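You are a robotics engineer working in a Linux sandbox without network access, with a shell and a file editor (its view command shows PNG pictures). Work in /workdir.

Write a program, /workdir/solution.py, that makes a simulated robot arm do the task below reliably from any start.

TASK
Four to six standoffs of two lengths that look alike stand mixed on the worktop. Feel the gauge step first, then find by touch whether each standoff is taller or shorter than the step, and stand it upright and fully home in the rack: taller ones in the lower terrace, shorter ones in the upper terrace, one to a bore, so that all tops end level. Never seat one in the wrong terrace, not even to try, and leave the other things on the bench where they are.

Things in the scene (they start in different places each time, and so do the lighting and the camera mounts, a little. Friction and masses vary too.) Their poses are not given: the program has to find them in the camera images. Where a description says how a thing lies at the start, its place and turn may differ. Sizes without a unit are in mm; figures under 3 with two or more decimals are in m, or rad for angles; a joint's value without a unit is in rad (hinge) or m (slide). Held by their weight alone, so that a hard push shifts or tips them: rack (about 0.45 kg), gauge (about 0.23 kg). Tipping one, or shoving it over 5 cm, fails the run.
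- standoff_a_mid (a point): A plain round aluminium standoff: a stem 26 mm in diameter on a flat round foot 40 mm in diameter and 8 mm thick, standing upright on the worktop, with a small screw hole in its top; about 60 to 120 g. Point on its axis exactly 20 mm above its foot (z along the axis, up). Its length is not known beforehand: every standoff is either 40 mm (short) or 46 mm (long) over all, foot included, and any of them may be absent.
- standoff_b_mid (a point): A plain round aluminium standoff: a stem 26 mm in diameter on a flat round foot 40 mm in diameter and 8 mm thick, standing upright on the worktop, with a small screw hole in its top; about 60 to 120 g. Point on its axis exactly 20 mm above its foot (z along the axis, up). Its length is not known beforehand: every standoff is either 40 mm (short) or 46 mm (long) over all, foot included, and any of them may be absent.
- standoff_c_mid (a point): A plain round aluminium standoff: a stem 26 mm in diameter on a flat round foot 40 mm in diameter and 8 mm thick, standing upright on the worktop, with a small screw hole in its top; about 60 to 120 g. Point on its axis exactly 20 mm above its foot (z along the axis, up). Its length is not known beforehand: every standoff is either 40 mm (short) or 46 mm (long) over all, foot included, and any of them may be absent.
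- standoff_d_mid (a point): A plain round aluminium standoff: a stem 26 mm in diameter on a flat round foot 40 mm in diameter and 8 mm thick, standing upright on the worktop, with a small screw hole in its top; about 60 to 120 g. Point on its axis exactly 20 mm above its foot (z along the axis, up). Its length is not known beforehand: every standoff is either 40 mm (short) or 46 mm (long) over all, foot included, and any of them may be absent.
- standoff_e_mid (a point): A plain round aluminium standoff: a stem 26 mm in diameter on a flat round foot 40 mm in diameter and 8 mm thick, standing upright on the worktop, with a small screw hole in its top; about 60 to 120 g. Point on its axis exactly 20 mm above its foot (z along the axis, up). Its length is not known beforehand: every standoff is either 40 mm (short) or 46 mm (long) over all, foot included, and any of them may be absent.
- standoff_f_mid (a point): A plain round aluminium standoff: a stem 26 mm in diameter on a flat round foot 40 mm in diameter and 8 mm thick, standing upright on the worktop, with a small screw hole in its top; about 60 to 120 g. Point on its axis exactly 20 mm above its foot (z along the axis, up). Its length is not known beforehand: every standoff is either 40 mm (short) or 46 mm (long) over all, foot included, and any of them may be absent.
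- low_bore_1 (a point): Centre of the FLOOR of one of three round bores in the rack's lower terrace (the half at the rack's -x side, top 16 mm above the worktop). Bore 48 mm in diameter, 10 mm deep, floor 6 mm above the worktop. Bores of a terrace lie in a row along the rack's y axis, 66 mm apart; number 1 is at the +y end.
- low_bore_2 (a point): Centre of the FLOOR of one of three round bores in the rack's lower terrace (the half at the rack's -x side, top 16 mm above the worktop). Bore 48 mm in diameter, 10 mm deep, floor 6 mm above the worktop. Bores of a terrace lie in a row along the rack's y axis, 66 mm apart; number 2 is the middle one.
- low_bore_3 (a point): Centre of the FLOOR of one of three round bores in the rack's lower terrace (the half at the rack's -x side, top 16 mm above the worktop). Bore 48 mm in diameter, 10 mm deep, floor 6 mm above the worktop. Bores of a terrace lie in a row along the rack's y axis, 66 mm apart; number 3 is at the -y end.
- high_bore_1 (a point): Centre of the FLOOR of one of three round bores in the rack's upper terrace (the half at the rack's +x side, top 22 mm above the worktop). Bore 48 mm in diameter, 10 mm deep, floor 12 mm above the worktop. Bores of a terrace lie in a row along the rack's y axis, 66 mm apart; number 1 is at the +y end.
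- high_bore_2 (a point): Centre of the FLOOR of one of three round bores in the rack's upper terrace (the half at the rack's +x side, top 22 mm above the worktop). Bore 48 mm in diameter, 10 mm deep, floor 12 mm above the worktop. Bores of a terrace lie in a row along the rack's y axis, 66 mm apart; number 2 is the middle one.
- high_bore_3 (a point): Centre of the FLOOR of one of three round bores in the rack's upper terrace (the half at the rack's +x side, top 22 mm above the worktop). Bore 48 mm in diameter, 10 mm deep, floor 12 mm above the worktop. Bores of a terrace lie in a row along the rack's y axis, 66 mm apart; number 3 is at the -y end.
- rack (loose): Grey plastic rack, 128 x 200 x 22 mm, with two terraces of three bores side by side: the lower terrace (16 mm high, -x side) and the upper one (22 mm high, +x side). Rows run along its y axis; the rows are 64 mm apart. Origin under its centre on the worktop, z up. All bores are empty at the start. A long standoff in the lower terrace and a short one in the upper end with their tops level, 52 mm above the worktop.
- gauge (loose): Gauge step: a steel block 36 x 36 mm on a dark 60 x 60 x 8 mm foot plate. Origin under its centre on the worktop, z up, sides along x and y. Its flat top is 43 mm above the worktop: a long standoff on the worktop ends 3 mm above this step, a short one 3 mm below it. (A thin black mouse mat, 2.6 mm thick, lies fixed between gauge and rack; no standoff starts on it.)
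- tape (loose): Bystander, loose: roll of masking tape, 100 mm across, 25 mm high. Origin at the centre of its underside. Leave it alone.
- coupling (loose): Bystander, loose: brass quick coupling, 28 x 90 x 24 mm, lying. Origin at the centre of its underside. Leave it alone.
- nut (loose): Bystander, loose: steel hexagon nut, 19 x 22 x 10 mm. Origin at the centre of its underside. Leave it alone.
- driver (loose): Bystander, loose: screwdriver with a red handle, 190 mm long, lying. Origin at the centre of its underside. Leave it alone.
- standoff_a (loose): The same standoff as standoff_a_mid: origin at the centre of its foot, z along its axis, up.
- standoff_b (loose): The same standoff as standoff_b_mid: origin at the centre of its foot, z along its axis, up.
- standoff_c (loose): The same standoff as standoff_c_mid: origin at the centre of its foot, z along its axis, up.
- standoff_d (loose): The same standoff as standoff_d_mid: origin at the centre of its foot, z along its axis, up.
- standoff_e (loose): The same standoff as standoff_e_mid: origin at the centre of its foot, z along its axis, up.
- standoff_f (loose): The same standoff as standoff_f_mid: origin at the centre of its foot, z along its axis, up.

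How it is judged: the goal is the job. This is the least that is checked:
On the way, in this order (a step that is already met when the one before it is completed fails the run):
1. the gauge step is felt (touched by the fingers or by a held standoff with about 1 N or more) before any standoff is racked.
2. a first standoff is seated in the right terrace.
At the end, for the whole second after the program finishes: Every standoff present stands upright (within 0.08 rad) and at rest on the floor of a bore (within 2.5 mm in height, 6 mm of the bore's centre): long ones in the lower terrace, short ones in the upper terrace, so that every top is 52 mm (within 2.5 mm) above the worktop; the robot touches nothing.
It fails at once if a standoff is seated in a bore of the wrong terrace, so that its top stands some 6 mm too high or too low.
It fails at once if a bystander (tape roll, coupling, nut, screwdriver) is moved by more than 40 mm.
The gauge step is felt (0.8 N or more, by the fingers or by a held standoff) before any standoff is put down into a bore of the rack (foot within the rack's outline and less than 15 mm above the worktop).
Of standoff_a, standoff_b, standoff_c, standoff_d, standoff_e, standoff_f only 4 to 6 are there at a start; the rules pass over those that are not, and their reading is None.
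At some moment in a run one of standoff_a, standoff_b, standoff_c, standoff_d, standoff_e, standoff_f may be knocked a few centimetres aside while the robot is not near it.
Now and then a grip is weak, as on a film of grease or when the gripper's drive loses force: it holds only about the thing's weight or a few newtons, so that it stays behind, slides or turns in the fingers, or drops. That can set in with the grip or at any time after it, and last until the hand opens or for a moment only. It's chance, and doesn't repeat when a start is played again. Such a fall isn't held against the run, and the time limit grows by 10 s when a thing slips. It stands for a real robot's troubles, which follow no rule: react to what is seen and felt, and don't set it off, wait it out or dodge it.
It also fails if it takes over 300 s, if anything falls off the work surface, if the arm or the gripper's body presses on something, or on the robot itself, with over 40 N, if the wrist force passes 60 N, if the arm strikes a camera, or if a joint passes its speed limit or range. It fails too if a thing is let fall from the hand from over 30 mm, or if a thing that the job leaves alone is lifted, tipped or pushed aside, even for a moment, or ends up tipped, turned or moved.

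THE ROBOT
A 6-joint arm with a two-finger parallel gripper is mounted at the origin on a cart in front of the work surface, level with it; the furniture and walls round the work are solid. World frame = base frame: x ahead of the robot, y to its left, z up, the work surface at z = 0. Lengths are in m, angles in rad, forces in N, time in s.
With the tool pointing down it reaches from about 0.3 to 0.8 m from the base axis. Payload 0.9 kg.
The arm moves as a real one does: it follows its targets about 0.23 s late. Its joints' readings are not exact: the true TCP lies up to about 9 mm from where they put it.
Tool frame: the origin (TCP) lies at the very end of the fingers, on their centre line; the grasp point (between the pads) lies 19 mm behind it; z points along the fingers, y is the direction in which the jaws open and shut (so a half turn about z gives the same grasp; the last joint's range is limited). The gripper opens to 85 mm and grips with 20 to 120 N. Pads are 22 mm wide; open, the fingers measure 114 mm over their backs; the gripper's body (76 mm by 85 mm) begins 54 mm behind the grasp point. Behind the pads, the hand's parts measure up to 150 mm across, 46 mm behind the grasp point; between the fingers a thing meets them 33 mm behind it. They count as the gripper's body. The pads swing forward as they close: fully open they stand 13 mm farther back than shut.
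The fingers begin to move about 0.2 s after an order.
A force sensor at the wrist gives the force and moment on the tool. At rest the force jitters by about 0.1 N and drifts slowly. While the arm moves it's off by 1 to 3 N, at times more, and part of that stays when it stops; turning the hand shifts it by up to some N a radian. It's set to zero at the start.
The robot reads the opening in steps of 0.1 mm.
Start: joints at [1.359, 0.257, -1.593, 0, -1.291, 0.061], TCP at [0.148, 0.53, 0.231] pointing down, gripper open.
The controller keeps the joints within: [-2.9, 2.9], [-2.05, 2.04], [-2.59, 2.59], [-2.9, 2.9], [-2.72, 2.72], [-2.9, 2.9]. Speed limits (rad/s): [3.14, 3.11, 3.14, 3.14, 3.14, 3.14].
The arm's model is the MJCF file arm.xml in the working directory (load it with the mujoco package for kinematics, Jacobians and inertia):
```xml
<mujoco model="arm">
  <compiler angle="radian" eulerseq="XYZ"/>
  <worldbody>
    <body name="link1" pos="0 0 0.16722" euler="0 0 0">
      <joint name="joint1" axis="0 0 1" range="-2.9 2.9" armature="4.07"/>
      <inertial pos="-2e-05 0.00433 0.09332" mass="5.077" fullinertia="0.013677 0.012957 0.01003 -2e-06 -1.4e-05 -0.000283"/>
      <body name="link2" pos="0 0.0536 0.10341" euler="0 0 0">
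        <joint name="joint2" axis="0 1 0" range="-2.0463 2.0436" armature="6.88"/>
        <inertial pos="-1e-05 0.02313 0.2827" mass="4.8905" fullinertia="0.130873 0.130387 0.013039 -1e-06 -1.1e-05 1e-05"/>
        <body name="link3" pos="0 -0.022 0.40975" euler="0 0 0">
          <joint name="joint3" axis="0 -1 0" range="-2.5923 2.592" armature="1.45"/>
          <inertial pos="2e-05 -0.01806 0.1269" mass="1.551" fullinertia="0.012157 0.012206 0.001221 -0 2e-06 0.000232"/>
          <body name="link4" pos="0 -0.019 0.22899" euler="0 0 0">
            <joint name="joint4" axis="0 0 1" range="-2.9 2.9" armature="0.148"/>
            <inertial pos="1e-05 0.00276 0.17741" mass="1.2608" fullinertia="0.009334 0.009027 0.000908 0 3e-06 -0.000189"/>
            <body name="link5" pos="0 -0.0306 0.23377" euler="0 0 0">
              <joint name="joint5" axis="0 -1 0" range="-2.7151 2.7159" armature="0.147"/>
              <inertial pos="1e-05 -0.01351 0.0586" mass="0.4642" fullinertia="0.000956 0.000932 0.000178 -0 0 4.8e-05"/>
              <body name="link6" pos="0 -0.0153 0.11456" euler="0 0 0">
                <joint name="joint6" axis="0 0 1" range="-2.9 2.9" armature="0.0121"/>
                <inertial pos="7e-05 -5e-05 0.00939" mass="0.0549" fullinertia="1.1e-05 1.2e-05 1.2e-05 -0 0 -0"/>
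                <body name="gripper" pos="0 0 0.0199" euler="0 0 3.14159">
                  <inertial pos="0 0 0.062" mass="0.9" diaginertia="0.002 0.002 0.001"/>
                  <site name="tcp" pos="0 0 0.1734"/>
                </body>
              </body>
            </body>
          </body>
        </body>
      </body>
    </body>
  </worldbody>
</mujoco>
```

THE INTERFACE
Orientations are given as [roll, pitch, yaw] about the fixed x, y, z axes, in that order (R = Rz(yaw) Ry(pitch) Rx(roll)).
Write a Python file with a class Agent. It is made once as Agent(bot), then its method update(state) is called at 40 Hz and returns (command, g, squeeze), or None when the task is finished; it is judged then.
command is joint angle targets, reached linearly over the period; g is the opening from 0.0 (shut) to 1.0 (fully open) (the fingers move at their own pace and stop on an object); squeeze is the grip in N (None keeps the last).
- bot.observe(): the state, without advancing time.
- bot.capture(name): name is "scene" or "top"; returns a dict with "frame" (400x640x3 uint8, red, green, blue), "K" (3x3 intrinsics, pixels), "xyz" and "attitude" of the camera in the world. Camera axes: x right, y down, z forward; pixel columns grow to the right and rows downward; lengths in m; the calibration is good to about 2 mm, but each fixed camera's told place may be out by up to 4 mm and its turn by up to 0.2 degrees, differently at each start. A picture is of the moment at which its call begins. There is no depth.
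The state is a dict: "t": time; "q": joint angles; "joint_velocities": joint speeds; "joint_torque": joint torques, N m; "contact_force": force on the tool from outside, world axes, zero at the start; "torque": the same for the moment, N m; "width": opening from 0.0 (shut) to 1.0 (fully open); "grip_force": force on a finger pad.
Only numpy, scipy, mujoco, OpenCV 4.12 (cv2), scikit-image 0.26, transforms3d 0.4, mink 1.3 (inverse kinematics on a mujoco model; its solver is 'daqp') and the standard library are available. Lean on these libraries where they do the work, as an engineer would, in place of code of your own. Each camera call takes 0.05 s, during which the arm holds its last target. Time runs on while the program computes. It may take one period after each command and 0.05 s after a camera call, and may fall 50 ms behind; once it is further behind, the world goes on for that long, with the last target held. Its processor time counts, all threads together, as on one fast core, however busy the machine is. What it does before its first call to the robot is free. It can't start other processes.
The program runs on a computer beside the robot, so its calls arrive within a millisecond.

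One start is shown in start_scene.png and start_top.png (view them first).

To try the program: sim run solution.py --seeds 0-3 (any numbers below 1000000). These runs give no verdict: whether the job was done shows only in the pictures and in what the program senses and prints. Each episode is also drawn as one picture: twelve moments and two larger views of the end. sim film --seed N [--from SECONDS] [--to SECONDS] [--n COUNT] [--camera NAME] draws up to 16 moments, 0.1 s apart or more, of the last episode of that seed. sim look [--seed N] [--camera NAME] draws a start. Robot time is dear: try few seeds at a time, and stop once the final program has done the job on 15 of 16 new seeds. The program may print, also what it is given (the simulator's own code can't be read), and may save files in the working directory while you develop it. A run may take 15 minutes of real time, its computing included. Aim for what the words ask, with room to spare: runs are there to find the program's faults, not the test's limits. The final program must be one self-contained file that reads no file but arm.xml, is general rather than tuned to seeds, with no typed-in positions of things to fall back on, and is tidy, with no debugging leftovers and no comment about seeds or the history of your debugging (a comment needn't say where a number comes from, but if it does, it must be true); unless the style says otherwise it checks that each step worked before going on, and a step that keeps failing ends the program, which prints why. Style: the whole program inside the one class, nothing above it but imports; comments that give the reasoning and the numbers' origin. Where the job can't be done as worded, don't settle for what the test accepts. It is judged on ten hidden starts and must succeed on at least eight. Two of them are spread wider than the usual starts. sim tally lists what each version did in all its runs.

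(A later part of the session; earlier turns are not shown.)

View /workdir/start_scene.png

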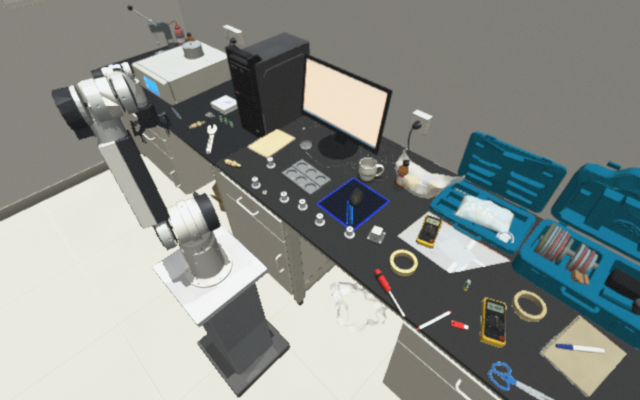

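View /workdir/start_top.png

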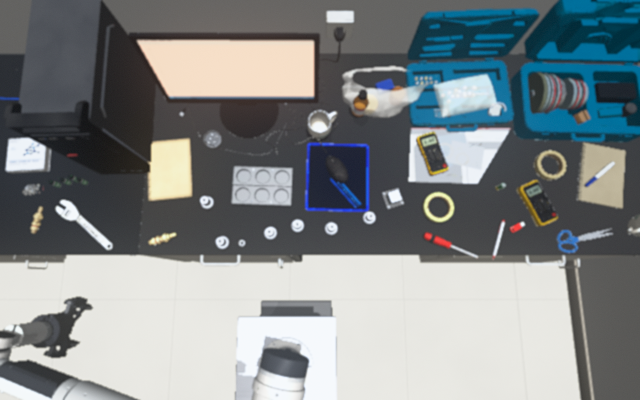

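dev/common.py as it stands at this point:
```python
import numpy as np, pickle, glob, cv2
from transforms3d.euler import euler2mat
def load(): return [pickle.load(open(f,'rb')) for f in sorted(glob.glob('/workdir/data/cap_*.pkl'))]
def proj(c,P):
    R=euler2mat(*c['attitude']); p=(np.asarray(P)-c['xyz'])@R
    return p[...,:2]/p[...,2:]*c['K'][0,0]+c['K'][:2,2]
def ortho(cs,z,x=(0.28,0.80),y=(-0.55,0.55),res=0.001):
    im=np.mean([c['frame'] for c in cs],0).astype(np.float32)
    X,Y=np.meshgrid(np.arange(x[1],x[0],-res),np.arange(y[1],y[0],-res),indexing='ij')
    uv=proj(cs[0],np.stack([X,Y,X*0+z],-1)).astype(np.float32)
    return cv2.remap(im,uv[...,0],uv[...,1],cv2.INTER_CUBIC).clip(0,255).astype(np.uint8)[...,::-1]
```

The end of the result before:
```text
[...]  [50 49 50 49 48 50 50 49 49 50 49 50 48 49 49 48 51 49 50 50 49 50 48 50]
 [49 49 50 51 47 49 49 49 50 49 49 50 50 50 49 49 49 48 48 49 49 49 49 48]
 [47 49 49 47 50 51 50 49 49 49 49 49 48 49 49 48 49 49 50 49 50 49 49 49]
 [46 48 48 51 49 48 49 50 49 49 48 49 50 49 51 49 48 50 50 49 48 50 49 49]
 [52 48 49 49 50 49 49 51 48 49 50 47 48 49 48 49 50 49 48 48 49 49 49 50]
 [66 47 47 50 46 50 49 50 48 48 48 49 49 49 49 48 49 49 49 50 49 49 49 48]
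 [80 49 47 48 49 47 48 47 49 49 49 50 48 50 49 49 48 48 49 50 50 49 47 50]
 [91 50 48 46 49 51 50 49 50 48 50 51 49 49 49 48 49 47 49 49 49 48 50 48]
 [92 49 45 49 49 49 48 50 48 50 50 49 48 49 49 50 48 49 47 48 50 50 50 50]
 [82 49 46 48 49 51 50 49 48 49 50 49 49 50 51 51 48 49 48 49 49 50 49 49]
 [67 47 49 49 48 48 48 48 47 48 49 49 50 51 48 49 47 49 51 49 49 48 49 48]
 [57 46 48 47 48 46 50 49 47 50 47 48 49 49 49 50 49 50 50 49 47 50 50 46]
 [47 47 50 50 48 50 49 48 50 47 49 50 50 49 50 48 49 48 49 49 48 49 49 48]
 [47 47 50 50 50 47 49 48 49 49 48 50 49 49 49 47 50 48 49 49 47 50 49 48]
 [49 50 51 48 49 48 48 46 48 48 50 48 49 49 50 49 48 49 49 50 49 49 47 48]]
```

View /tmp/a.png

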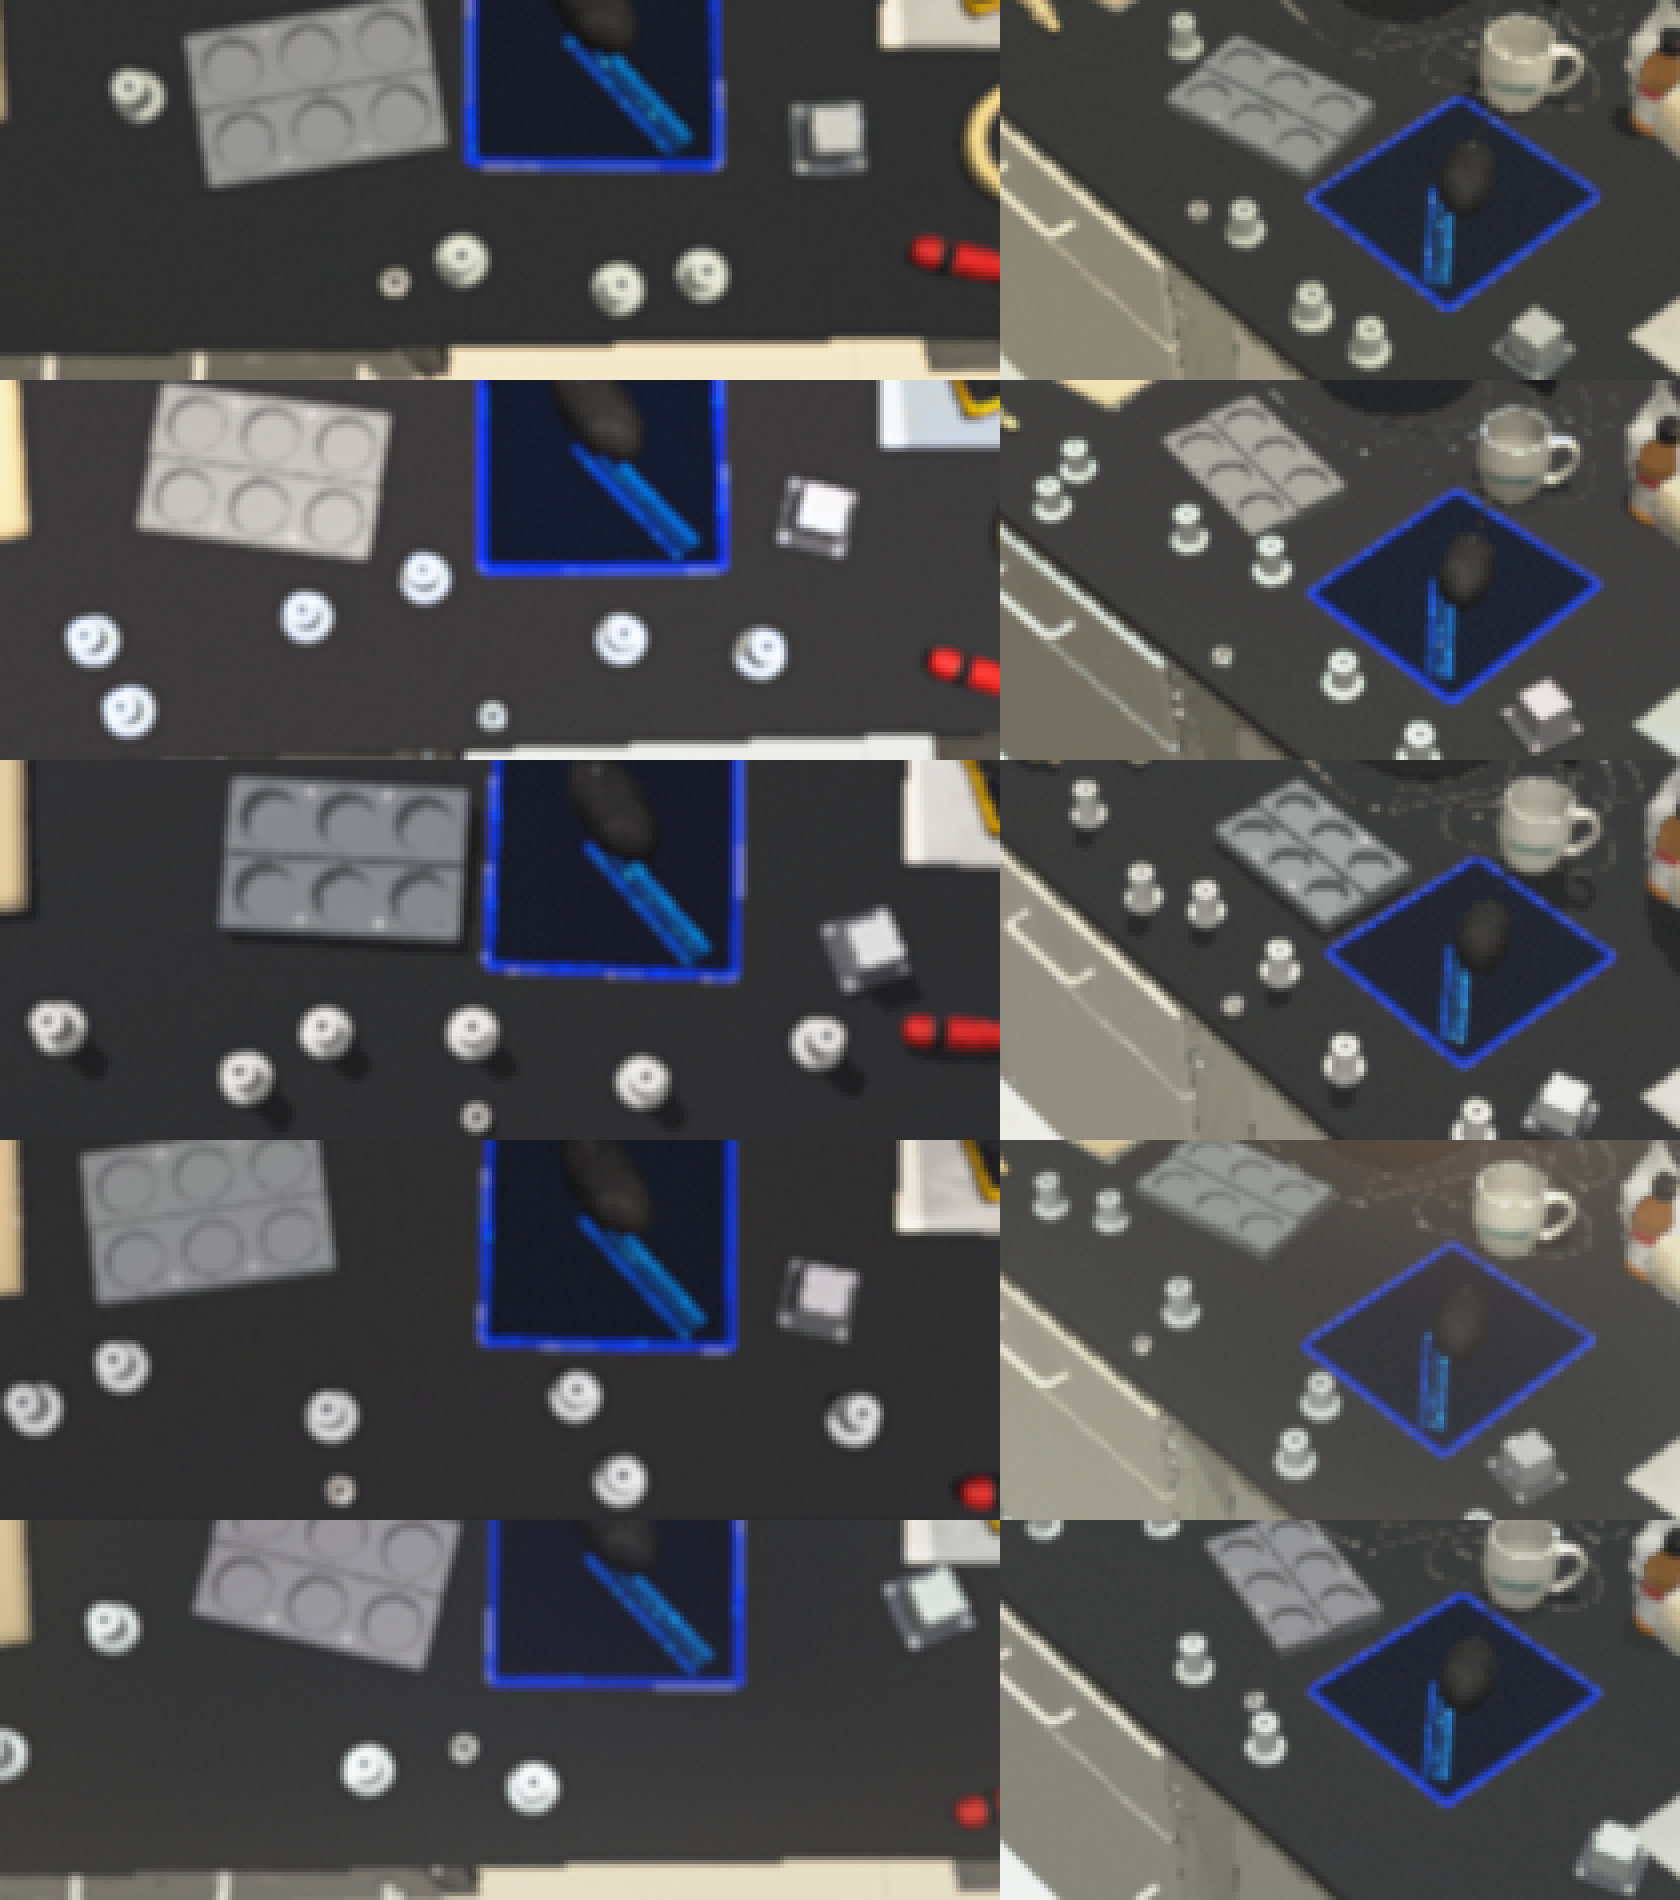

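```bash
cd /workdir; cat > dev/vis.py <<'E'
import sys; sys.path.insert(0,'/workdir/dev')
from common import *
from scipy.optimize import least_squares
from scipy import ndimage
from skimage.feature import peak_local_max
import time
def view(cs):
    c=cs[0]
    return dict(img=np.mean([k['frame'] for k in cs],0).astype(np.float32),K=c['K'],xyz=c['xyz'],R=euler2mat(*c['attitude']))
def project(v,P):
    p=(np.asarray(P)-v['xyz'])@v['R']@v['K'].T
    return p[...,:2]/p[...,2:]
A=np.linspace(0,2*np.pi,24,endpoint=False); CIRC=np.c_[np.cos(A),np.sin(A),0*A]
SQ=np.array([[1,1,0],[-1,1,0],[-1,-1,0],[1,-1,0.]])
def up(z): return np.array([0,0,z])
def prism(o,z0,z1,side,top): return [(side,np.vstack([o+up(z0),o+up(z1)])),(top,o+up(z1))]
def standoff(L): return prism(CIRC*.02,0,.008,1,2)+prism(CIRC*.013,.008,L,3,4)+[(5,CIRC*.003+up(L))]
def gauge():
    f=prism(SQ*.03,0,.008,1,2)
    f+=[(5,CIRC*.004+c*.024+up(.009)) for c in SQ]
    return f+prism(SQ*.018,.008,.043,3,4)
def rack():
    f=[]
    for x,h in((-.032,.016),(.032,.022)):
        f+=prism(SQ*[.032,.1,0]+[x,0,0],0 if x<0 else .016,h,1,2)
        for y in(-.066,0,.066):
            o=CIRC*.024+[x,y,h]
            f+=[(3,o),(4,o,o-up(.01))]
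    return f
def render(v,faces,R,t,box,S=6,blur=.8):
    lo,hi=box; w,h=hi-lo
    lab=np.zeros((h*S,w*S),np.uint8)
    for f in faces:
        ps=[cv2.convexHull((((project(v,p@R.T+t)-lo+.5)*S-.5)).astype(np.float32)) for p in f[1:]]
        p=ps[0] if len(ps)==1 else cv2.intersectConvexConvex(*ps)[1]
        if p is not None: cv2.fillConvexPoly(lab,np.round(p*16).astype(np.int32),f[0],8,4)
    n=max(f[0] for f in faces)+1
    return np.stack([cv2.GaussianBlur(cv2.resize((lab==k).astype(np.float32),(w,h),interpolation=cv2.INTER_AREA),(0,0),blur).ravel() for k in range(n)],1)
def fit(v,model,p0,blur=.8,ret=False):
    faces,R,t=model(p0)
    uv=project(v,np.vstack([f[1] for f in faces])@R.T+t)
    box=(np.floor(uv.min(0)).astype(int)-3,np.ceil(uv.max(0)).astype(int)+4)
    (a,b),(c,d)=box
    y=v['img'][b:d,a:c].mean(2).ravel()
    M=render(v,faces,R,t,box)
    keep=cv2.dilate((M[:,0]<.5).reshape(d-b,c-a).astype(np.uint8),cv2.getStructuringElement(2,(5,5))).ravel()>0
    out={}
    def res(p):
        M=render(v,*model(p),box,blur=blur)[keep]
        s=np.linalg.solve(M.T@M+.05*np.eye(M.shape[1]),M.T@y[keep]+.05*y[keep].mean())
        out['s']=s; out['M']=M
        return M@s-y[keep]
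    def jac(p): return np.stack([(res(p+e)-res(p-e))/(2*e.sum()) for e in np.eye(len(p))*.0007],1)
    r=least_squares(res,p0,jac,loss='soft_l1',f_scale=10,max_nfev=8,x_scale=.002,ftol=1e-3)
    e=res(r.x)
    return r.x,np.sqrt(np.mean(e**2))/y[keep].std(),out['s']
def Rz(a): return euler2mat(0,0,a)
if __name__=='__main__':
  np.set_printoptions(precision=4,suppress=True,linewidth=200)
  for i,d in enumerate(load()):
    v=view(d['top']); s=view(d['scene'])
    X,Y=np.meshgrid(np.arange(.3,.8,.002),np.arange(-.6,.6,.002),indexing='ij')
    uv=project(v,np.stack([X,Y,X*0+.012],-1)).astype(np.float32)
    o=cv2.remap(v['img'],uv[...,0],uv[...,1],cv2.INTER_LINEAR)
    g=o.mean(2); bg=np.median(g[40:200,100:500])
    m=(g>bg+35)&(o.min(2)>.72*o.max(2))
    m=cv2.morphologyEx(m.astype(np.uint8),cv2.MORPH_CLOSE,np.ones((3,3)))
    big=cv2.morphologyEx(ndimage.binary_fill_holes(m).astype(np.uint8),cv2.MORPH_OPEN,cv2.getStructuringElement(2,(31,31)))
    print('seed',i,bg)
    for c in cv2.findContours(big,0,2)[0]:
        (cy,cx),(w,h),a=cv2.minAreaRect(c)
        if abs(min(w,h)*.002-.128)>.02 or abs(max(w,h)*.002-.2)>.025: continue
        yaw=-np.radians(a if w>h else a+90); yaw=(yaw+np.pi/2)%np.pi-np.pi/2
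        F=rack()
        for k in (0,np.pi):
          t=time.time()
          Fk=F if k==0 else F[8+6:]+F[:14]
          p,e,sh=fit(v,lambda p:(F,Rz(p[2]/.1),np.r_[p[:2],0]),np.array([.3+cx*.002,-.6+cy*.002,(yaw+k)*.1]))
          p2,e2,sh2=fit(s,lambda p:(F,Rz(p[2]/.1),np.r_[p[:2],0]),p)
          print('  rack',p,round(e,3),sh.round(),'scene',(p2-p)*1000,round(e2,3),round(time.time()-t,2))
    dist=ndimage.distance_transform_edt(ndimage.binary_fill_holes(m))*.002
    for r,c in peak_local_max(cv2.GaussianBlur(dist,(0,0),1),min_distance=8,threshold_abs=.013):
        if dist[r,c]>.034: continue
        p0=np.array([X[r,c],Y[r,c]]); F=standoff(.043)
        t=time.time()
        p,e,sh=fit(v,lambda p:(F,np.eye(3),np.r_[p,0]),p0)
        G=gauge()
        pg,eg,shg=min((fit(v,lambda p:(G,Rz(p[2]/.03),np.r_[p[:2],0]),np.r_[p0,a*.03]) for a in (-.5,0,.5)),key=lambda r:r[1])
        if e<.35:
          p2,e2,_=fit(s,lambda p:(standoff(p[2]),np.eye(3),np.r_[p[:2],0]),np.r_[p,.043])
          x=' scene %s L %.1f e %.2f'%(((p2[:2]-p)*1000).round(1),p2[2]*1000,e2)
        else: x=''
        print('  ',p,'r%.0f'%(dist[r,c]*1000),'e %.2f'%e,sh.round(),'| g %.2f'%eg,(pg,shg.round()) if eg<.45 else '',x)
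E
OMP_NUM_THREADS=1 python3 dev/vis.py | head -150
```

```text
seed 0 49.005207
  rack [0.5646 0.0708 0.0165] 0.162 [ 53.  75. 149.  43. 149.] scene [ 4.9725 -3.4031  0.0832] 0.189 0.16
  rack [0.5658 0.071  0.331 ] 0.256 [ 59. 285. 147.  54. 148.] scene [ 3.2558 -3.0789  3.7956] 0.509 0.12
   [0.7498 0.2698] r30 e 0.70 [118. 181. 151. 151. 156. 147.] | g 0.30 (array([ 0.7486,  0.2711, -0.0158]), array([ 53., -14., 126., 153., 145., -13.])) 
   [ 0.5247 -0.3669] r24 e 0.35 [ 87.  74. 216. 199. 204. 204.] | g 0.14 (array([ 0.5183, -0.3597,  0.0007]), array([ 49., 103.,  90.,  78., 207., 185.]))  scene [-2.1  1.7] L 43.5 e 0.55
   [ 0.4208 -0.0502] r22 e 0.27 [ 58. 176. 199. 115. 230.  33.] | g 0.30 (array([ 0.417 , -0.0515,  0.0164]), array([ 49.,  70.,  47.,  88., 194.,  39.]))  scene [7.1 1. ] L 34.5 e 0.22
   [ 0.3939 -0.1787] r22 e 0.26 [  64. -121.  214.   61.  235.   48.] | g 0.31 (array([ 0.3913, -0.1772,  0.017 ]), array([ 48.,  48.,  52.,  44., 196.,  34.]))  scene [ 2.9 -5.7] L 43.3 e 0.24
   [ 0.4038 -0.2484] r21 e 0.25 [  64. -111.  224.   57.  234.   38.] | g 0.33 (array([ 0.401 , -0.2455,  0.0174]), array([ 48.,  46.,  53.,  49., 192.,  31.]))  scene [ 3.8 -6. ] L 42.7 e 0.26
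   [0.5656 0.2221] r21 e 0.27 [ 51. 266. 177. 111. 218.  55.] | g 0.41 (array([0.5624, 0.2164, 0.018 ]), array([ 49.,  70.,  42., 146., 166.,  41.]))  scene [ 2.5 -5.7] L 49.1 e 0.23
seed 1 44.233074
  rack [ 0.605   0.1809 -0.0174] 0.163 [ 48. 108. 158.  46. 159.] scene [-1.4863  0.4846  0.1238] 0.181 0.1
  rack [0.6051 0.181  0.2984] 0.32 [ 61. 142. 157.  52. 159.] scene [-2.9503 -0.9023  2.9345] 0.47 0.1
   [0.7517 0.2634] r30 e 0.70 [106. 163. 141. 135. 144. 139.] | g 0.31 (array([0.751 , 0.2646, 0.0145]), array([ 43., -12., 119., 138., 133.,   5.])) 
   [ 0.5742 -0.3454] r29 e 0.32 [ 90.  59. 205. 192. 189. 197.] | g 0.10 (array([ 0.5669, -0.3392,  0.0054]), array([ 44.,  46.,  91.,  80., 196., 175.]))  scene [ 0.5 10.3] L 33.8 e 0.48
   [0.5325 0.0254] r23 e 0.12 [ 53. 306. 219. 107. 227.  71.] | g 0.28 (array([ 0.5259,  0.0232, -0.0147]), array([ 44.,  71.,  38., 116., 193.,  34.]))  scene [-1.9  1. ] L 46.3 e 0.18
   [0.3945 0.1592] r23 e 0.13 [ 55. 303. 225.  94. 235.  34.] | g 0.30 (array([0.3912, 0.1539, 0.0063]), array([ 44.,  67.,  40., 117., 195.,  32.]))  scene [-1.7 -0.9] L 46.7 e 0.21
   [ 0.4246 -0.1198] r23 e 0.11 [ 55. 229. 239. 110. 232.  58.] | g 0.26 (array([ 0.4203, -0.1188,  0.0006]), array([ 44.,  47.,  47.,  73., 211.,  28.]))  scene [-0.4  2. ] L 45.9 e 0.10
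   [ 0.4467 -0.2794] r23 e 0.12 [ 54. 169. 238. 118. 225.  57.] | g 0.27 (array([ 0.4421, -0.2747,  0.001 ]), array([ 44.,  63.,  42.,  91., 200.,  29.]))  scene [-0.6  2.4] L 40.9 e 0.12
   [0.4508 0.3248] r23 e 0.15 [ 51. 111. 224. 105. 216.  37.] | g 0.34 (array([0.4477, 0.3179, 0.0131]), array([ 43.,  71.,  32., 116., 177.,  50.]))  scene [-1.1  0.2] L 40.7 e 0.36
seed 2 53.763794
  rack [0.5904 0.1552 0.0086] 0.269 [ 57.  78. 164.   1. 160.] scene [-5.1569  4.5551 -0.1448] 0.185 0.13
  rack [0.5912 0.1557 0.3238] 0.399 [ 65. 221. 161.  19. 158.] scene [-7.8879  2.3837  5.6767] 0.557 0.15
   [0.7564 0.2673] r30 e 0.70 [119. 180. 162. 153. 154. 144.] | g 0.28 (array([ 0.7555,  0.2685, -0.0153]), array([ 54., -25., 127., 161., 145., -19.])) 
   [ 0.5333 -0.3608] r24 e 0.39 [100. 138. 216. 210. 207. 213.] | g 0.15 (array([ 0.5267, -0.3552,  0.0081]), array([ 48., 118.,  88., 120., 213., 180.])) 
   [0.3919 0.3208] r22 e 0.39 [ 69. -14. 237.  80. 273.  43.] | g 0.44 (array([ 0.389 ,  0.3156, -0.0004]), array([ 55.,  28.,  53.,  93., 204.,  46.])) 
   [ 0.4639 -0.4181] r22 e 0.14 [ 53. 185. 232. 154. 222.  55.] | g 0.28 (array([ 0.4595, -0.4104, -0.0116]), array([ 50.,  80.,  43., 102., 200.,  52.]))  scene [-4.3  4.9] L 38.0 e 0.27
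   [0.4489 0.2571] r22 e 0.36 [ 66. -80. 234. 101. 257.  58.] | g 0.38 (array([0.4447, 0.2518, 0.002 ]), array([ 54.,  61.,  47.,  75., 204.,  56.])) 
   [0.4711 0.0342] r22 e 0.31 [ 57. 273. 195. 126. 245.  79.] | g 0.35 (array([ 0.4653,  0.0318, -0.01  ]), array([ 54.,  35.,  49.,  68., 200.,  41.]))  scene [-5.8  3.4] L 45.6 e 0.51
   [ 0.4346 -0.0301] r22 e 0.26 [ 58. 341. 199. 157. 237.  79.] | g 0.29 (array([ 0.4297, -0.0305,  0.001 ]), array([ 51.,  98.,  46.,  98., 204.,  49.]))  scene [-5.   3.8] L 38.7 e 0.33
   [ 0.4521 -0.1336] r22 e 0.22 [ 54. 455. 191. 161. 232.  75.] | g 0.29 (array([ 0.4463, -0.1313, -0.0049]), array([ 52.,  90.,  46., 105., 200.,  47.]))  scene [-6.2  4. ] L 45.5 e 0.30
seed 3 42.976562
  rack [0.5244 0.1374 0.0012] 0.183 [ 46.  83. 133.  32. 132.] scene [-2.9354  2.0827  0.0067] 0.15 0.16
  rack [0.525  0.138  0.3163] 0.285 [ 51. 222. 132.  41. 131.] scene [-4.5965  0.8676  4.6987] 0.525 0.17
   [0.7562 0.2652] r30 e 0.69 [107. 163. 133. 134. 133. 134.] | g 0.27 (array([ 0.7548,  0.267 , -0.0152]), array([ 46., -18., 115., 136., 127., -19.])) 
   [ 0.4664 -0.326 ] r27 e 0.31 [ 93. 151. 189. 188. 185. 189.] | g 0.08 (array([ 0.4611, -0.3199,  0.0099]), array([ 42.,  82.,  87., 103., 189., 166.]))  scene [12.  22.6] L 15.0 e 0.34
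   [ 0.4624 -0.4132] r23 e 0.15 [ 51. 291. 213. 127. 223.  51.] | g 0.32 (array([ 0.4593, -0.4066, -0.0163]), array([ 42.,  69.,  32., 148., 184.,  40.]))  scene [-2.8  3. ] L 42.9 e 0.27
   [0.4005 0.2221] r23 e 0.33 [ 59.  24. 217. 101. 248.  34.] | g 0.34 (array([0.3972, 0.2174, 0.0017]), array([ 43.,  54.,  43.,  81., 197.,  27.]))  scene [-2.8  1.7] L 41.9 e 0.19
   [0.415  0.3087] r23 e 0.33 [ 63. -31. 219. 104. 251.  26.] | g 0.35 (array([0.4118, 0.3032, 0.0068]), array([ 42.,  62.,  39.,  87., 195.,  36.]))  scene [-2.5  3.3] L 41.6 e 0.31
   [ 0.4185 -0.1521] r22 e 0.17 [ 51. 356. 215. 163. 230.  62.] | g 0.24 (array([ 0.414 , -0.1492,  0.0003]), array([ 43.,  58.,  42.,  76., 206.,  33.]))  scene [-2.9  2.3] L 38.0 e 0.25
   [ 0.5388 -0.0224] r22 e 0.28 [ 49. 375. 184. 132. 235.  48.] | g 0.36 (array([ 0.5322, -0.0222, -0.0013]), array([ 50.,  48.,  38., 115., 190.,  26.]))  scene [-3.4  1.7] L 44.7 e 0.26
   [ 0.4512 -0.0622] r22 e 0.22 [ 49. 545. 192. 158. 233.  62.] | g 0.27 (array([ 0.4451, -0.0614,  0.0005]), array([ 43.,  61.,  40.,  93., 203.,  34.]))  scene [-4.1  1.4] L 45.4 e 0.27
seed 4 60.380207
  rack [ 0.6436  0.4071 -0.152 ] 0.54 [134. 281. 227. 225. 226.] scene [-3.6038 -3.1755 -3.0928] 0.432 0.09
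  rack [0.6431 0.4067 0.1652] 0.48 [112. 227. 226. 226. 226.] scene [-2.471  -0.311   0.8068] 0.335 0.09
  rack [ 0.5951  0.1224 -0.018 ] 0.138 [ 61. 109. 192.  61. 193.] scene [-0.0264  0.5771  0.4838] 0.415 0.09
  rack [0.5954 0.1227 0.2975] 0.283 [ 73. 207. 190.  71. 192.] scene [-0.5806  0.3694  5.2763] 0.477 0.1
   [0.7505 0.2648] r30 e 0.67 [121. 180. 153. 151. 161. 169.] | g 0.27 (array([ 0.7497,  0.2653, -0.0152]), array([ 61.,   3., 126., 155., 149.,   9.])) 
   [ 0.5448 -0.3596] r24 e 0.37 [111.  98. 278. 241. 251. 240.] | g 0.15 (array([ 0.5384, -0.3526, -0.0084]), array([ 60.,  86., 107., 107., 260., 266.])) 
   [0.4681 0.0887] r24 e 0.15 [ 73. 343. 271. 138. 261. 101.] | g 0.27 (array([ 0.4626,  0.0852, -0.0025]), array([ 60.,  86.,  55., 152., 231.,  46.]))  scene [-0.7 -0.1] L 45.7 e 0.15
   [0.3922 0.2393] r24 e 0.15 [ 71. 199. 286. 149. 262. 101.] | g 0.28 (array([0.3888, 0.2326, 0.0123]), array([ 60.,  86.,  53., 133., 234.,  51.]))  scene [-1. -1.] L 41.2 e 0.28
   [0.4534 0.2704] r23 e 0.14 [ 67. 209. 281. 151. 265.  98.] | g 0.30 (array([0.449 , 0.2635, 0.0108]), array([ 60.,  89.,  50., 138., 232.,  58.]))  scene [-1.   0.2] L 39.9 e 0.24
   [ 0.4985 -0.0133] r24 e 0.15 [ 70. 454. 253. 151. 259. 130.] | g 0.27 (array([ 0.4916, -0.0148, -0.0017]), array([ 60.,  73.,  59., 135., 232.,  44.]))  scene [-0.5  0.4] L 46.4 e 0.14
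   [ 0.4222 -0.2972] r23 e 0.25 [ 72. 404. 238. 132. 266.  82.] | g 0.32 (array([ 0.4176, -0.2922, -0.0012]), array([ 60.,  87.,  56., 135., 223.,  47.]))  scene [1.5 1.1] L 47.0 e 0.14
   [ 0.4392 -0.1794] r23 e 0.15 [ 70. 430. 258. 159. 257. 115.] | g 0.25 (array([ 0.4334, -0.1767, -0.0144]), array([ 60.,  67.,  63., 111., 236.,  42.]))  scene [0.9 0.9] L 40.0 e 0.14
seed 5 69.21001
  rack [0.588  0.1741 0.0025] 0.166 [ 73. 108. 195.  49. 195.] scene [ 1.7639  3.9673 -0.1761] 0.142 0.1
  rack [0.5889 0.1749 0.3177] 0.33 [ 85. 251. 192.  63. 194.] scene [0.3227 1.9914 4.8761] 0.521 0.07
   [0.7553 0.2652] r29 e 0.72 [125. 155. 165. 157. 152. 202.] | g 0.28 (array([0.7513, 0.2657, 0.0001]), array([ 73.,  10., 121., 160., 153.,  31.])) 
   [ 0.5731 -0.3772] r24 e 0.40 [115. 111. 277. 237. 247. 244.] | g 0.15 (array([ 0.5662, -0.3705, -0.003 ]), array([ 66.,  93., 111., 119., 257., 257.])) 
   [0.4651 0.382 ] r23 e 0.18 [ 73. 135. 263. 130. 261.  90.] | g 0.39 (array([0.4625, 0.3751, 0.0158]), array([ 65., 102.,  53., 157., 208.,  78.]))  scene [1.7 4.4] L 40.0 e 0.14
   [ 0.4513 -0.2309] r23 e 0.20 [ 81. 124. 254. 135. 254.  85.] | g 0.28 (array([ 0.4467, -0.2278,  0.0146]), array([ 67., 106.,  68., 120., 222.,  51.]))  scene [1.9 4.3] L 39.4 e 0.20
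   [ 0.4231 -0.1657] r23 e 0.18 [ 84.  57. 262. 101. 253.  92.] | g 0.28 (array([ 0.4195, -0.164 ,  0.0156]), array([ 69., 126.,  70., 128., 223.,  55.]))  scene [1.6 4.2] L 45.3 e 0.20
   [0.4444 0.0281] r23 e 0.19 [ 79. 189. 250. 127. 256.  82.] | g 0.28 (array([0.4401, 0.0251, 0.0001]), array([ 67.,  98.,  69., 109., 222.,  51.]))  scene [1.5 4.1] L 45.5 e 0.20
seed 6 60.48047
  rack [ 0.6406  0.409  -0.1531] 0.476 [115. 317. 229. 227. 228.] scene [-4.9841 -2.7124 -2.3687] 0.418 0.12
  rack [0.6403 0.4077 0.1637] 0.459 [ 99. 234. 228. 228. 228.] scene [-4.5334  0.749   1.3682] 0.327 0.11
  rack [ 0.6035  0.1027 -0.0009] 0.156 [ 62.  87. 184.  46. 184.] scene [-0.9224  1.3797  0.6865] 0.132 0.08
  rack [0.6047 0.1031 0.3141] 0.289 [ 69. 298. 180.  63. 182.] scene [-2.7892  1.0919  6.6119] 0.514 0.1
   [ 0.5651 -0.3728] r30 e 0.30 [116.  10. 265. 237. 244. 233.] | g 0.11 (array([ 0.5584, -0.3665,  0.0044]), array([ 60.,  68., 120.,  96., 250., 255.]))  scene [19.1 20.3] L 17.3 e 0.32
   [0.7478 0.2637] r30 e 0.68 [121. 162. 158. 151. 162. 153.] | g 0.30 (array([ 0.7467,  0.265 , -0.0156]), array([ 63.,  -6., 124., 155., 149.,   5.])) 
   [0.4536 0.1046] r24 e 0.18 [ 76. 269. 272. 120. 265. 100.] | g 0.28 (array([ 0.4491,  0.1008, -0.0023]), array([ 60.,  85.,  55., 152., 230.,  47.]))  scene [-2.2 -0.9] L 46.5 e 0.12
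   [0.5129 0.2527] r24 e 0.16 [ 70. 166. 285. 134. 266.  99.] | g 0.33 (array([0.5078, 0.2464, 0.0029]), array([ 60.,  89.,  50., 139., 228.,  62.]))  scene [-3.  -0.9] L 42.2 e 0.12
   [ 0.4391 -0.3051] r24 e 0.15 [ 72. 294. 276. 155. 260. 107.] | g 0.27 (array([ 0.4351, -0.2998, -0.0016]), array([ 60.,  90.,  55., 144., 234.,  45.]))  scene [ 0.7 -0.7] L 40.9 e 0.09
   [0.3881 0.1781] r23 e 0.16 [ 72. 243. 280. 145. 261. 109.] | g 0.29 (array([0.3853, 0.1725, 0.0159]), array([ 61.,  93.,  56., 139., 233.,  47.]))  scene [-2.6 -1.2] L 41.3 e 0.14
   [ 0.434  -0.1986] r23 e 0.15 [ 74. 331. 276. 140. 255. 115.] | g 0.27 (array([ 0.4302, -0.1956,  0.0009]), array([ 60.,  85.,  58., 155., 234.,  43.]))  scene [-0.5 -1.2] L 47.7 e 0.12
   [ 0.4185 -0.1246] r23 e 0.14 [ 74. 347. 275. 136. 253. 120.] | g 0.26 (array([ 0.4147, -0.1234, -0.0172]), array([ 60.,  72.,  62., 146., 238.,  44.]))  scene [-1.2 -1.1] L 47.9 e 0.15
seed 7 56.20573
  rack [0.6027 0.0614 0.0117] 0.168 [ 62.  87. 172.  36. 172.] scene [-4.2455 -1.8714 -0.5085] 0.134 0.09
  rack [0.6041 0.0614 0.326 ] 0.272 [ 70. 328. 169.  52. 171.] scene [-5.2827 -1.2318  4.078 ] 0.547 0.1
   [0.7551 0.2659] r30 e 0.69 [120. 148. 156. 159. 151. 168.] | g 0.32 (array([ 0.7526,  0.2688, -0.0005]), array([ 62., -19., 119., 157., 145.,  11.])) 
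   [ 0.5422 -0.3959] r29 e 0.32 [108. -56. 244. 226. 236. 213.] | g 0.12 (array([ 0.5366, -0.3901,  0.0081]), array([ 56.,  71., 112.,  82., 239., 226.]))  scene [13.3 19.3] L 15.5 e 0.28
   [0.4071 0.2751] r24 e 0.16 [ 67. 173. 282. 136. 265.  88.] | g 0.31 (array([0.4044, 0.2682, 0.0141]), array([ 56.,  85.,  47., 137., 228.,  49.]))  scene [-3.2 -1.7] L 40.1 e 0.13
   [0.448  0.0348] r24 e 0.15 [ 69. 373. 271. 154. 258. 102.] | g 0.26 (array([ 0.443 ,  0.0327, -0.0001]), array([ 56.,  71.,  56., 129., 238.,  38.]))  scene [-4.8 -2.5] L 41.0 e 0.11
   [0.4713 0.1916] r24 e 0.16 [ 68. 327. 269. 122. 267.  97.] | g 0.30 (array([0.4668, 0.1863, 0.003 ]), array([ 56.,  91.,  46., 159., 226.,  50.]))  scene [-3.3 -1.6] L 45.2 e 0.14
   [ 0.4024 -0.2677] r23 e 0.16 [ 71. 315. 266. 105. 263.  78.] | g 0.29 (array([ 0.399 , -0.2632,  0.0001]), array([ 56.,  80.,  53., 146., 226.,  40.]))  scene [-4.6  0.1] L 45.3 e 0.11
   [ 0.4369 -0.0988] r23 e 0.16 [ 72. 374. 272. 151. 255. 124.] | g 0.25 (array([ 0.4324, -0.0981, -0.0149]), array([ 55.,  61.,  59., 133., 239.,  38.]))  scene [-5.  -1.5] L 41.0 e 0.12
seed 8 55.125
  rack [ 0.5923  0.0889 -0.0154] 0.142 [ 56.  99. 143.  74. 144.] scene [ 4.6442  3.4559 -0.1912] 0.193 0.07
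  rack [0.593  0.0894 0.2998] 0.252 [ 62. 224. 142.  82. 143.] scene [0.9565 0.8884 1.8735] 0.484 0.08
   [0.7538 0.2656] r30 e 0.68 [119. 169. 149. 146. 145. 135.] | g 0.28 (array([ 0.752 ,  0.2681, -0.0159]), array([ 63.,  -6., 125., 149., 139.,   3.])) 
   [ 0.542  -0.3666] r28 e 0.33 [ 97.  83. 205. 193. 191. 199.] | g 0.12 (array([ 0.5348, -0.3599,  0.0064]), array([ 50.,  66.,  99.,  85., 198., 184.]))  scene [10.1 13.9] L 28.1 e 0.47
   [0.4182 0.1684] r23 e 0.10 [ 65. 280. 240. 139. 236.  62.] | g 0.27 (array([0.4139, 0.1629, 0.0018]), array([ 57.,  91.,  53., 121., 208.,  47.]))  scene [3.2 3.3] L 46.2 e 0.10
   [0.4942 0.2291] r23 e 0.11 [ 61. 260. 232. 134. 232.  64.] | g 0.30 (array([0.4891, 0.2231, 0.0014]), array([ 54.,  87.,  44., 134., 198.,  58.]))  scene [2.1 2.4] L 47.6 e 0.13
   [ 0.4343 -0.0049] r22 e 0.14 [ 63. 244. 241. 162. 235.  88.] | g 0.25 (array([ 0.4292, -0.007 , -0.0122]), array([ 55.,  92.,  57.,  80., 217.,  41.]))  scene [2.8 3.1] L 41.2 e 0.11
   [ 0.4384 -0.2506] r22 e 0.24 [ 63. 316. 221. 149. 246.  90.] | g 0.28 (array([ 0.4334, -0.2465, -0.0163]), array([ 54.,  83.,  54.,  96., 213.,  42.]))  scene [2.6 2.3] L 41.6 e 0.12
   [ 0.4299 -0.3413] r22 e 0.28 [ 61. 180. 225. 136. 248.  72.] | g 0.30 (array([ 0.4253, -0.3358, -0.0104]), array([ 55.,  90.,  53.,  88., 209.,  42.]))  scene [3.2 1.7] L 41.2 e 0.16
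seed 9 49.231606
  rack [ 0.5865  0.0594 -0.004 ] 0.294 [ 56.   1. 138. -34. 133.] scene [-0.4272 -2.3486 -0.19  ] 0.204 0.11
  rack [0.5892 0.0597 0.3106] 0.457 [ 56. 216. 135.  -4. 130.] scene [-2.9602 -3.7417  5.5577] 0.563 0.08
   [0.7463 0.2633] r31 e 0.69 [121. 161. 169. 157. 154. 135.] | g 0.27 (array([ 0.7444,  0.2653, -0.0014]), array([ 52., -42., 126., 163., 147.,  -7.])) 
   [ 0.525  -0.3872] r24 e 0.42 [104.  95. 232. 220. 222. 222.] | g 0.16 (array([ 0.5193, -0.3814,  0.0099]), array([ 45.,  96.,  83., 129., 227., 187.])) 
   [0.4411 0.2925] r23 e 0.27 [ 62.  44. 223.  88. 237.  45.] | g 0.39 (array([0.4386, 0.2869, 0.0166]), array([ 49.,  45.,  39., 114., 184.,  52.]))  scene [-3. -4.] L 48.3 e 0.17
   [0.4021 0.1352] r22 e 0.26 [ 63. -13. 226.  70. 239.  24.] | g 0.34 (array([0.3989, 0.1313, 0.004 ]), array([ 48.,  43.,  42., 101., 189.,  31.]))  scene [-1.  -1.7] L 46.0 e 0.20
   [ 0.4397 -0.3392] r22 e 0.25 [ 51. 345. 198. 139. 233.  56.] | g 0.34 (array([ 0.4354, -0.3327, -0.0158]), array([ 45.,  82.,  41., 112., 194.,  43.]))  scene [-2.5 -0.4] L 47.2 e 0.22
   [0.4406 0.0705] r22 e 0.25 [ 62. -71. 221.  86. 246.  15.] | g 0.32 (array([ 0.4366,  0.0681, -0.0021]), array([ 48.,  38.,  43.,  77., 196.,  28.]))  scene [-0.3 -0.4] L 39.9 e 0.19
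   [ 0.4424 -0.0507] r22 e 0.25 [ 60.  68. 218. 103. 243.  35.] | g 0.31 (array([ 0.4378, -0.0511, -0.0012]), array([ 48.,  44.,  46.,  73., 203.,  26.]))  scene [-2.4 -2.8] L 41.8 e 0.21
   [ 0.4044 -0.1924] r22 e 0.21 [ 54. 322. 207. 152. 236.  59.] | g 0.28 (array([ 0.4004, -0.1891, -0.0161]), array([ 46.,  77.,  44., 100., 203.,  41.]))  scene [-1.8 -1.6] L 40.9 e 0.21
seed 10 60.035522
  rack [ 0.6437  0.4087 -0.1524] 0.561 [129. 289. 225. 223. 224.] scene [ 3.7135 -1.5229 -1.7746] 0.407 0.08
  rack [0.6434 0.4076 0.1652] 0.515 [114. 222. 224. 223. 224.] scene [ 0.8942 -1.403   0.3763] 0.34 0.09
  rack [ 0.6152  0.1234 -0.0244] 0.153 [ 67. 132. 208.  58. 209.] scene [ 5.5291  1.417  -0.173 ] 0.152 0.11
  rack [0.6155 0.1238 0.2912] 0.308 [ 81. 235. 206.  69. 208.] scene [ 3.9362 -0.4536  3.8161] 0.47 0.11
   [0.751  0.2647] r30 e 0.68 [122. 171. 163. 151. 165. 164.] | g 0.31 (array([ 0.7502,  0.2658, -0.0151]), array([ 64.,  -7., 128., 159., 152.,   4.])) 
   [ 0.5667 -0.3419] r30 e 0.32 [114. 215. 281. 240. 249. 252.] | g 0.16 (array([ 0.5584, -0.3355,  0.0087]), array([ 59., 108., 108., 134., 262., 269.]))  scene [-1.   6.7] L 43.4 e 0.50
   [0.5004 0.281 ] r24 e 0.23 [ 73. 219. 274. 152. 268.  95.] | g 0.31 (array([ 0.4956,  0.2754, -0.0001]), array([ 59.,  93.,  46., 167., 226.,  62.]))  scene [ 3.7 -1. ] L 41.5 e 0.16
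   [ 0.4224 -0.2487] r24 e 0.16 [ 75. 361. 279. 173. 262. 124.] | g 0.26 (array([ 0.4183, -0.2445, -0.0024]), array([ 60.,  90.,  56., 166., 240.,  41.]))  scene [4.6 1.1] L 41.9 e 0.15
   [0.4776 0.0268] r24 e 0.15 [ 72. 466. 262. 182. 261. 123.] | g 0.26 (array([0.4711, 0.0244, 0.0159]), array([ 59.,  64.,  63., 134., 242.,  38.]))  scene [5.2 2. ] L 38.3 e 0.18
   [ 0.4154 -0.0641] r24 e 0.16 [ 78. 460. 269. 169. 256. 125.] | g 0.25 (array([ 0.4112, -0.0642,  0.0151]), array([ 60.,  76.,  60., 178., 240.,  42.]))  scene [ 3.8 -0.1] L 47.7 e 0.17
   [ 0.4532 -0.1788] r23 e 0.15 [ 76. 460. 269. 164. 262. 113.] | g 0.25 (array([ 0.4477, -0.1759,  0.0023]), array([ 60.,  84.,  57., 160., 239.,  43.]))  scene [5.5 2.6] L 44.3 e 0.18
seed 11 56.219074
  rack [ 0.6513  0.4098 -0.1522] 0.53 [122. 271. 221. 218. 220.] scene [-7.3609  2.6223 -3.3414] 0.427 0.07
  rack [0.651  0.4096 0.1653] 0.472 [105. 218. 219. 219. 220.] scene [-7.18    5.8126  0.4642] 0.291 0.1
  rack [0.6163 0.1415 0.0174] 0.178 [ 68.  77. 214.   9. 214.] scene [-4.4779  6.0629  0.1452] 0.184 0.08
  rack [0.6179 0.1419 0.3323] 0.323 [ 78. 368. 208.  35. 211.] scene [-4.96    6.6331  5.3507] 0.566 0.07
   [0.7585 0.2666] r30 e 0.69 [121. 166. 162. 151. 157. 158.] | g 0.27 (array([0.7571, 0.2677, 0.0021]), array([ 57., -14., 126., 158., 147.,   6.])) 
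   [ 0.5536 -0.391 ] r25 e 0.40 [110. -19. 266. 234. 247. 223.] | g 0.17 (array([ 0.5473, -0.3859,  0.0108]), array([ 56., 113.,  95., 108., 252., 254.])) 
   [0.4926 0.1882] r23 e 0.31 [ 68.  68. 251. 123. 271.  75.] | g 0.34 (array([0.4883, 0.1833, 0.0009]), array([ 55.,  86.,  48., 114., 218.,  50.]))  scene [-4.7  7.2] L 39.4 e 0.27
   [0.4874 0.071 ] r23 e 0.30 [ 74.  49. 258. 104. 271.  62.] | g 0.31 (array([ 0.4828,  0.0679, -0.0009]), array([ 55.,  72.,  54., 111., 222.,  41.]))  scene [-5.5  5.3] L 45.7 e 0.39
   [ 0.4562 -0.0021] r23 e 0.28 [ 77. -57. 252. 107. 268.  77.] | g 0.31 (array([ 0.452 , -0.0037, -0.0163]), array([ 56.,  70.,  56., 100., 223.,  37.]))  scene [-4.9  5.2] L 39.4 e 0.25
   [ 0.4687 -0.0969] r22 e 0.26 [  77. -141.  270.   90.  268.   91.] | g 0.31 (array([ 0.4645, -0.0966, -0.0001]), array([ 61.,  33.,  62.,  63., 229.,  29.]))  scene [-4.9  3.5] L 40.8 e 0.29
seed 12 54.350586
  rack [ 0.5295  0.1769 -0.0183] 0.191 [ 57. 112. 165.  47. 165.] scene [-0.6038 -6.1199  0.1221] 0.2 0.1
  rack [0.5295 0.1769 0.2973] 0.307 [ 67. 123. 164.  50. 165.] scene [-0.9036 -6.8234  3.2576] 0.517 0.09
   [0.7527 0.2667] r30 e 0.67 [121. 167. 163. 146. 165. 152.] | g 0.28 (array([ 0.7521,  0.2681, -0.0163]), array([ 56., -19., 128., 156., 150., -10.])) 
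   [ 0.4552 -0.3247] r30 e 0.34 [121. 399. 270. 242. 254. 244.] | g 0.16 (array([ 0.4488, -0.3174,  0.0102]), array([ 53., 117., 120., 128., 264., 271.]))  scene [15.7 19.3] L 17.2 e 0.30
   [0.4149 0.1903] r24 e 0.17 [ 73. 336. 279. 146. 266.  90.] | g 0.27 (array([0.4117, 0.1846, 0.0127]), array([ 54.,  87.,  47., 172., 234.,  42.]))  scene [-0.7 -6.7] L 45.5 e 0.12
   [ 0.4535 -0.047 ] r24 e 0.17 [ 73. 371. 276. 139. 258. 123.] | g 0.25 (array([ 0.4489, -0.0478, -0.0178]), array([ 54.,  83.,  52., 173., 236.,  35.]))  scene [-0.2 -4.6] L 45.1 e 0.17
   [0.4877 0.0299] r24 e 0.16 [ 69. 373. 276. 165. 261. 114.] | g 0.26 (array([ 0.4822,  0.0274, -0.013 ]), array([ 54.,  89.,  49., 164., 237.,  34.]))  scene [ 3.  -1.1] L 34.0 e 0.17
   [0.3935 0.3588] r23 e 0.16 [ 65. 213. 291. 155. 267.  83.] | g 0.32 (array([0.3912, 0.3519, 0.0162]), array([ 55., 104.,  35., 179., 226.,  63.]))  scene [-0.1 -5.3] L 38.5 e 0.12
   [ 0.4266 -0.2089] r24 e 0.19 [ 72. 354. 265. 149. 263. 112.] | g 0.27 (array([ 0.4224, -0.2058, -0.0151]), array([ 53.,  52.,  59., 138., 238.,  31.]))  scene [ 1.9 -2.8] L 38.0 e 0.11
   [ 0.4151 -0.1386] r24 e 0.18 [ 70. 369. 272. 132. 257. 122.] | g 0.25 (array([ 0.4108, -0.1369,  0.0001]), array([ 53.,  63.,  57., 139., 239.,  33.]))  scene [ 2.5 -2.2] L 42.3 e 0.17
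seed 13 47.496094
  rack [0.6148 0.1777 0.0156] 0.164 [ 51.  97. 140.  86. 139.] scene [ 3.3724  1.6802 -0.2206] 0.177 0.13
  rack [0.6154 0.1782 0.3309] 0.303 [ 61. 217. 138.  93. 139.] scene [1.2304 0.8006 4.0892] 0.534 0.08
   [0.7489 0.2715] r31 e 0.73 [117. 181. 143. 145. 143. 131.] | g 0.26 (array([ 0.748,  0.272, -0.015]), array([ 48., -18., 124., 147., 138.,  -9.])) 
   [ 0.5455 -0.347 ] r23 e 0.37 [ 88. 108. 209. 202. 200. 209.] | g 0.14 (array([ 0.5393, -0.3409, -0.0072]), array([ 47., 108.,  74., 108., 205., 181.])) 
   [0.4811 0.2453] r23 e 0.13 [ 53. 165. 226. 133. 218.  61.] | g 0.30 (array([ 0.4759,  0.2387, -0.0001]), array([ 47.,  71.,  38., 106., 190.,  50.]))  scene [ 0.5 -1.4] L 43.4 e 0.21
   [0.4455 0.3169] r23 e 0.19 [ 54. 268. 209. 120. 213.  47.] | g 0.36 (array([ 0.4415,  0.3117, -0.0019]), array([ 45.,  71.,  37., 163., 170.,  45.]))  scene [ 1.  -0.9] L 48.0 e 0.22
   [0.4402 0.0688] r23 e 0.14 [ 56. 273. 225. 137. 212.  59.] | g 0.26 (array([0.4346, 0.0649, 0.0001]), array([ 47.,  72.,  46.,  95., 196.,  35.]))  scene [1.4 0.2] L 46.9 e 0.17
   [ 0.4567 -0.1353] r22 e 0.18 [ 51. 307. 207. 161. 223.  70.] | g 0.28 (array([ 0.45  , -0.134 , -0.0175]), array([ 53.,  59.,  44.,  68., 200.,  36.]))  scene [1.3 0.1] L 42.0 e 0.19
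```

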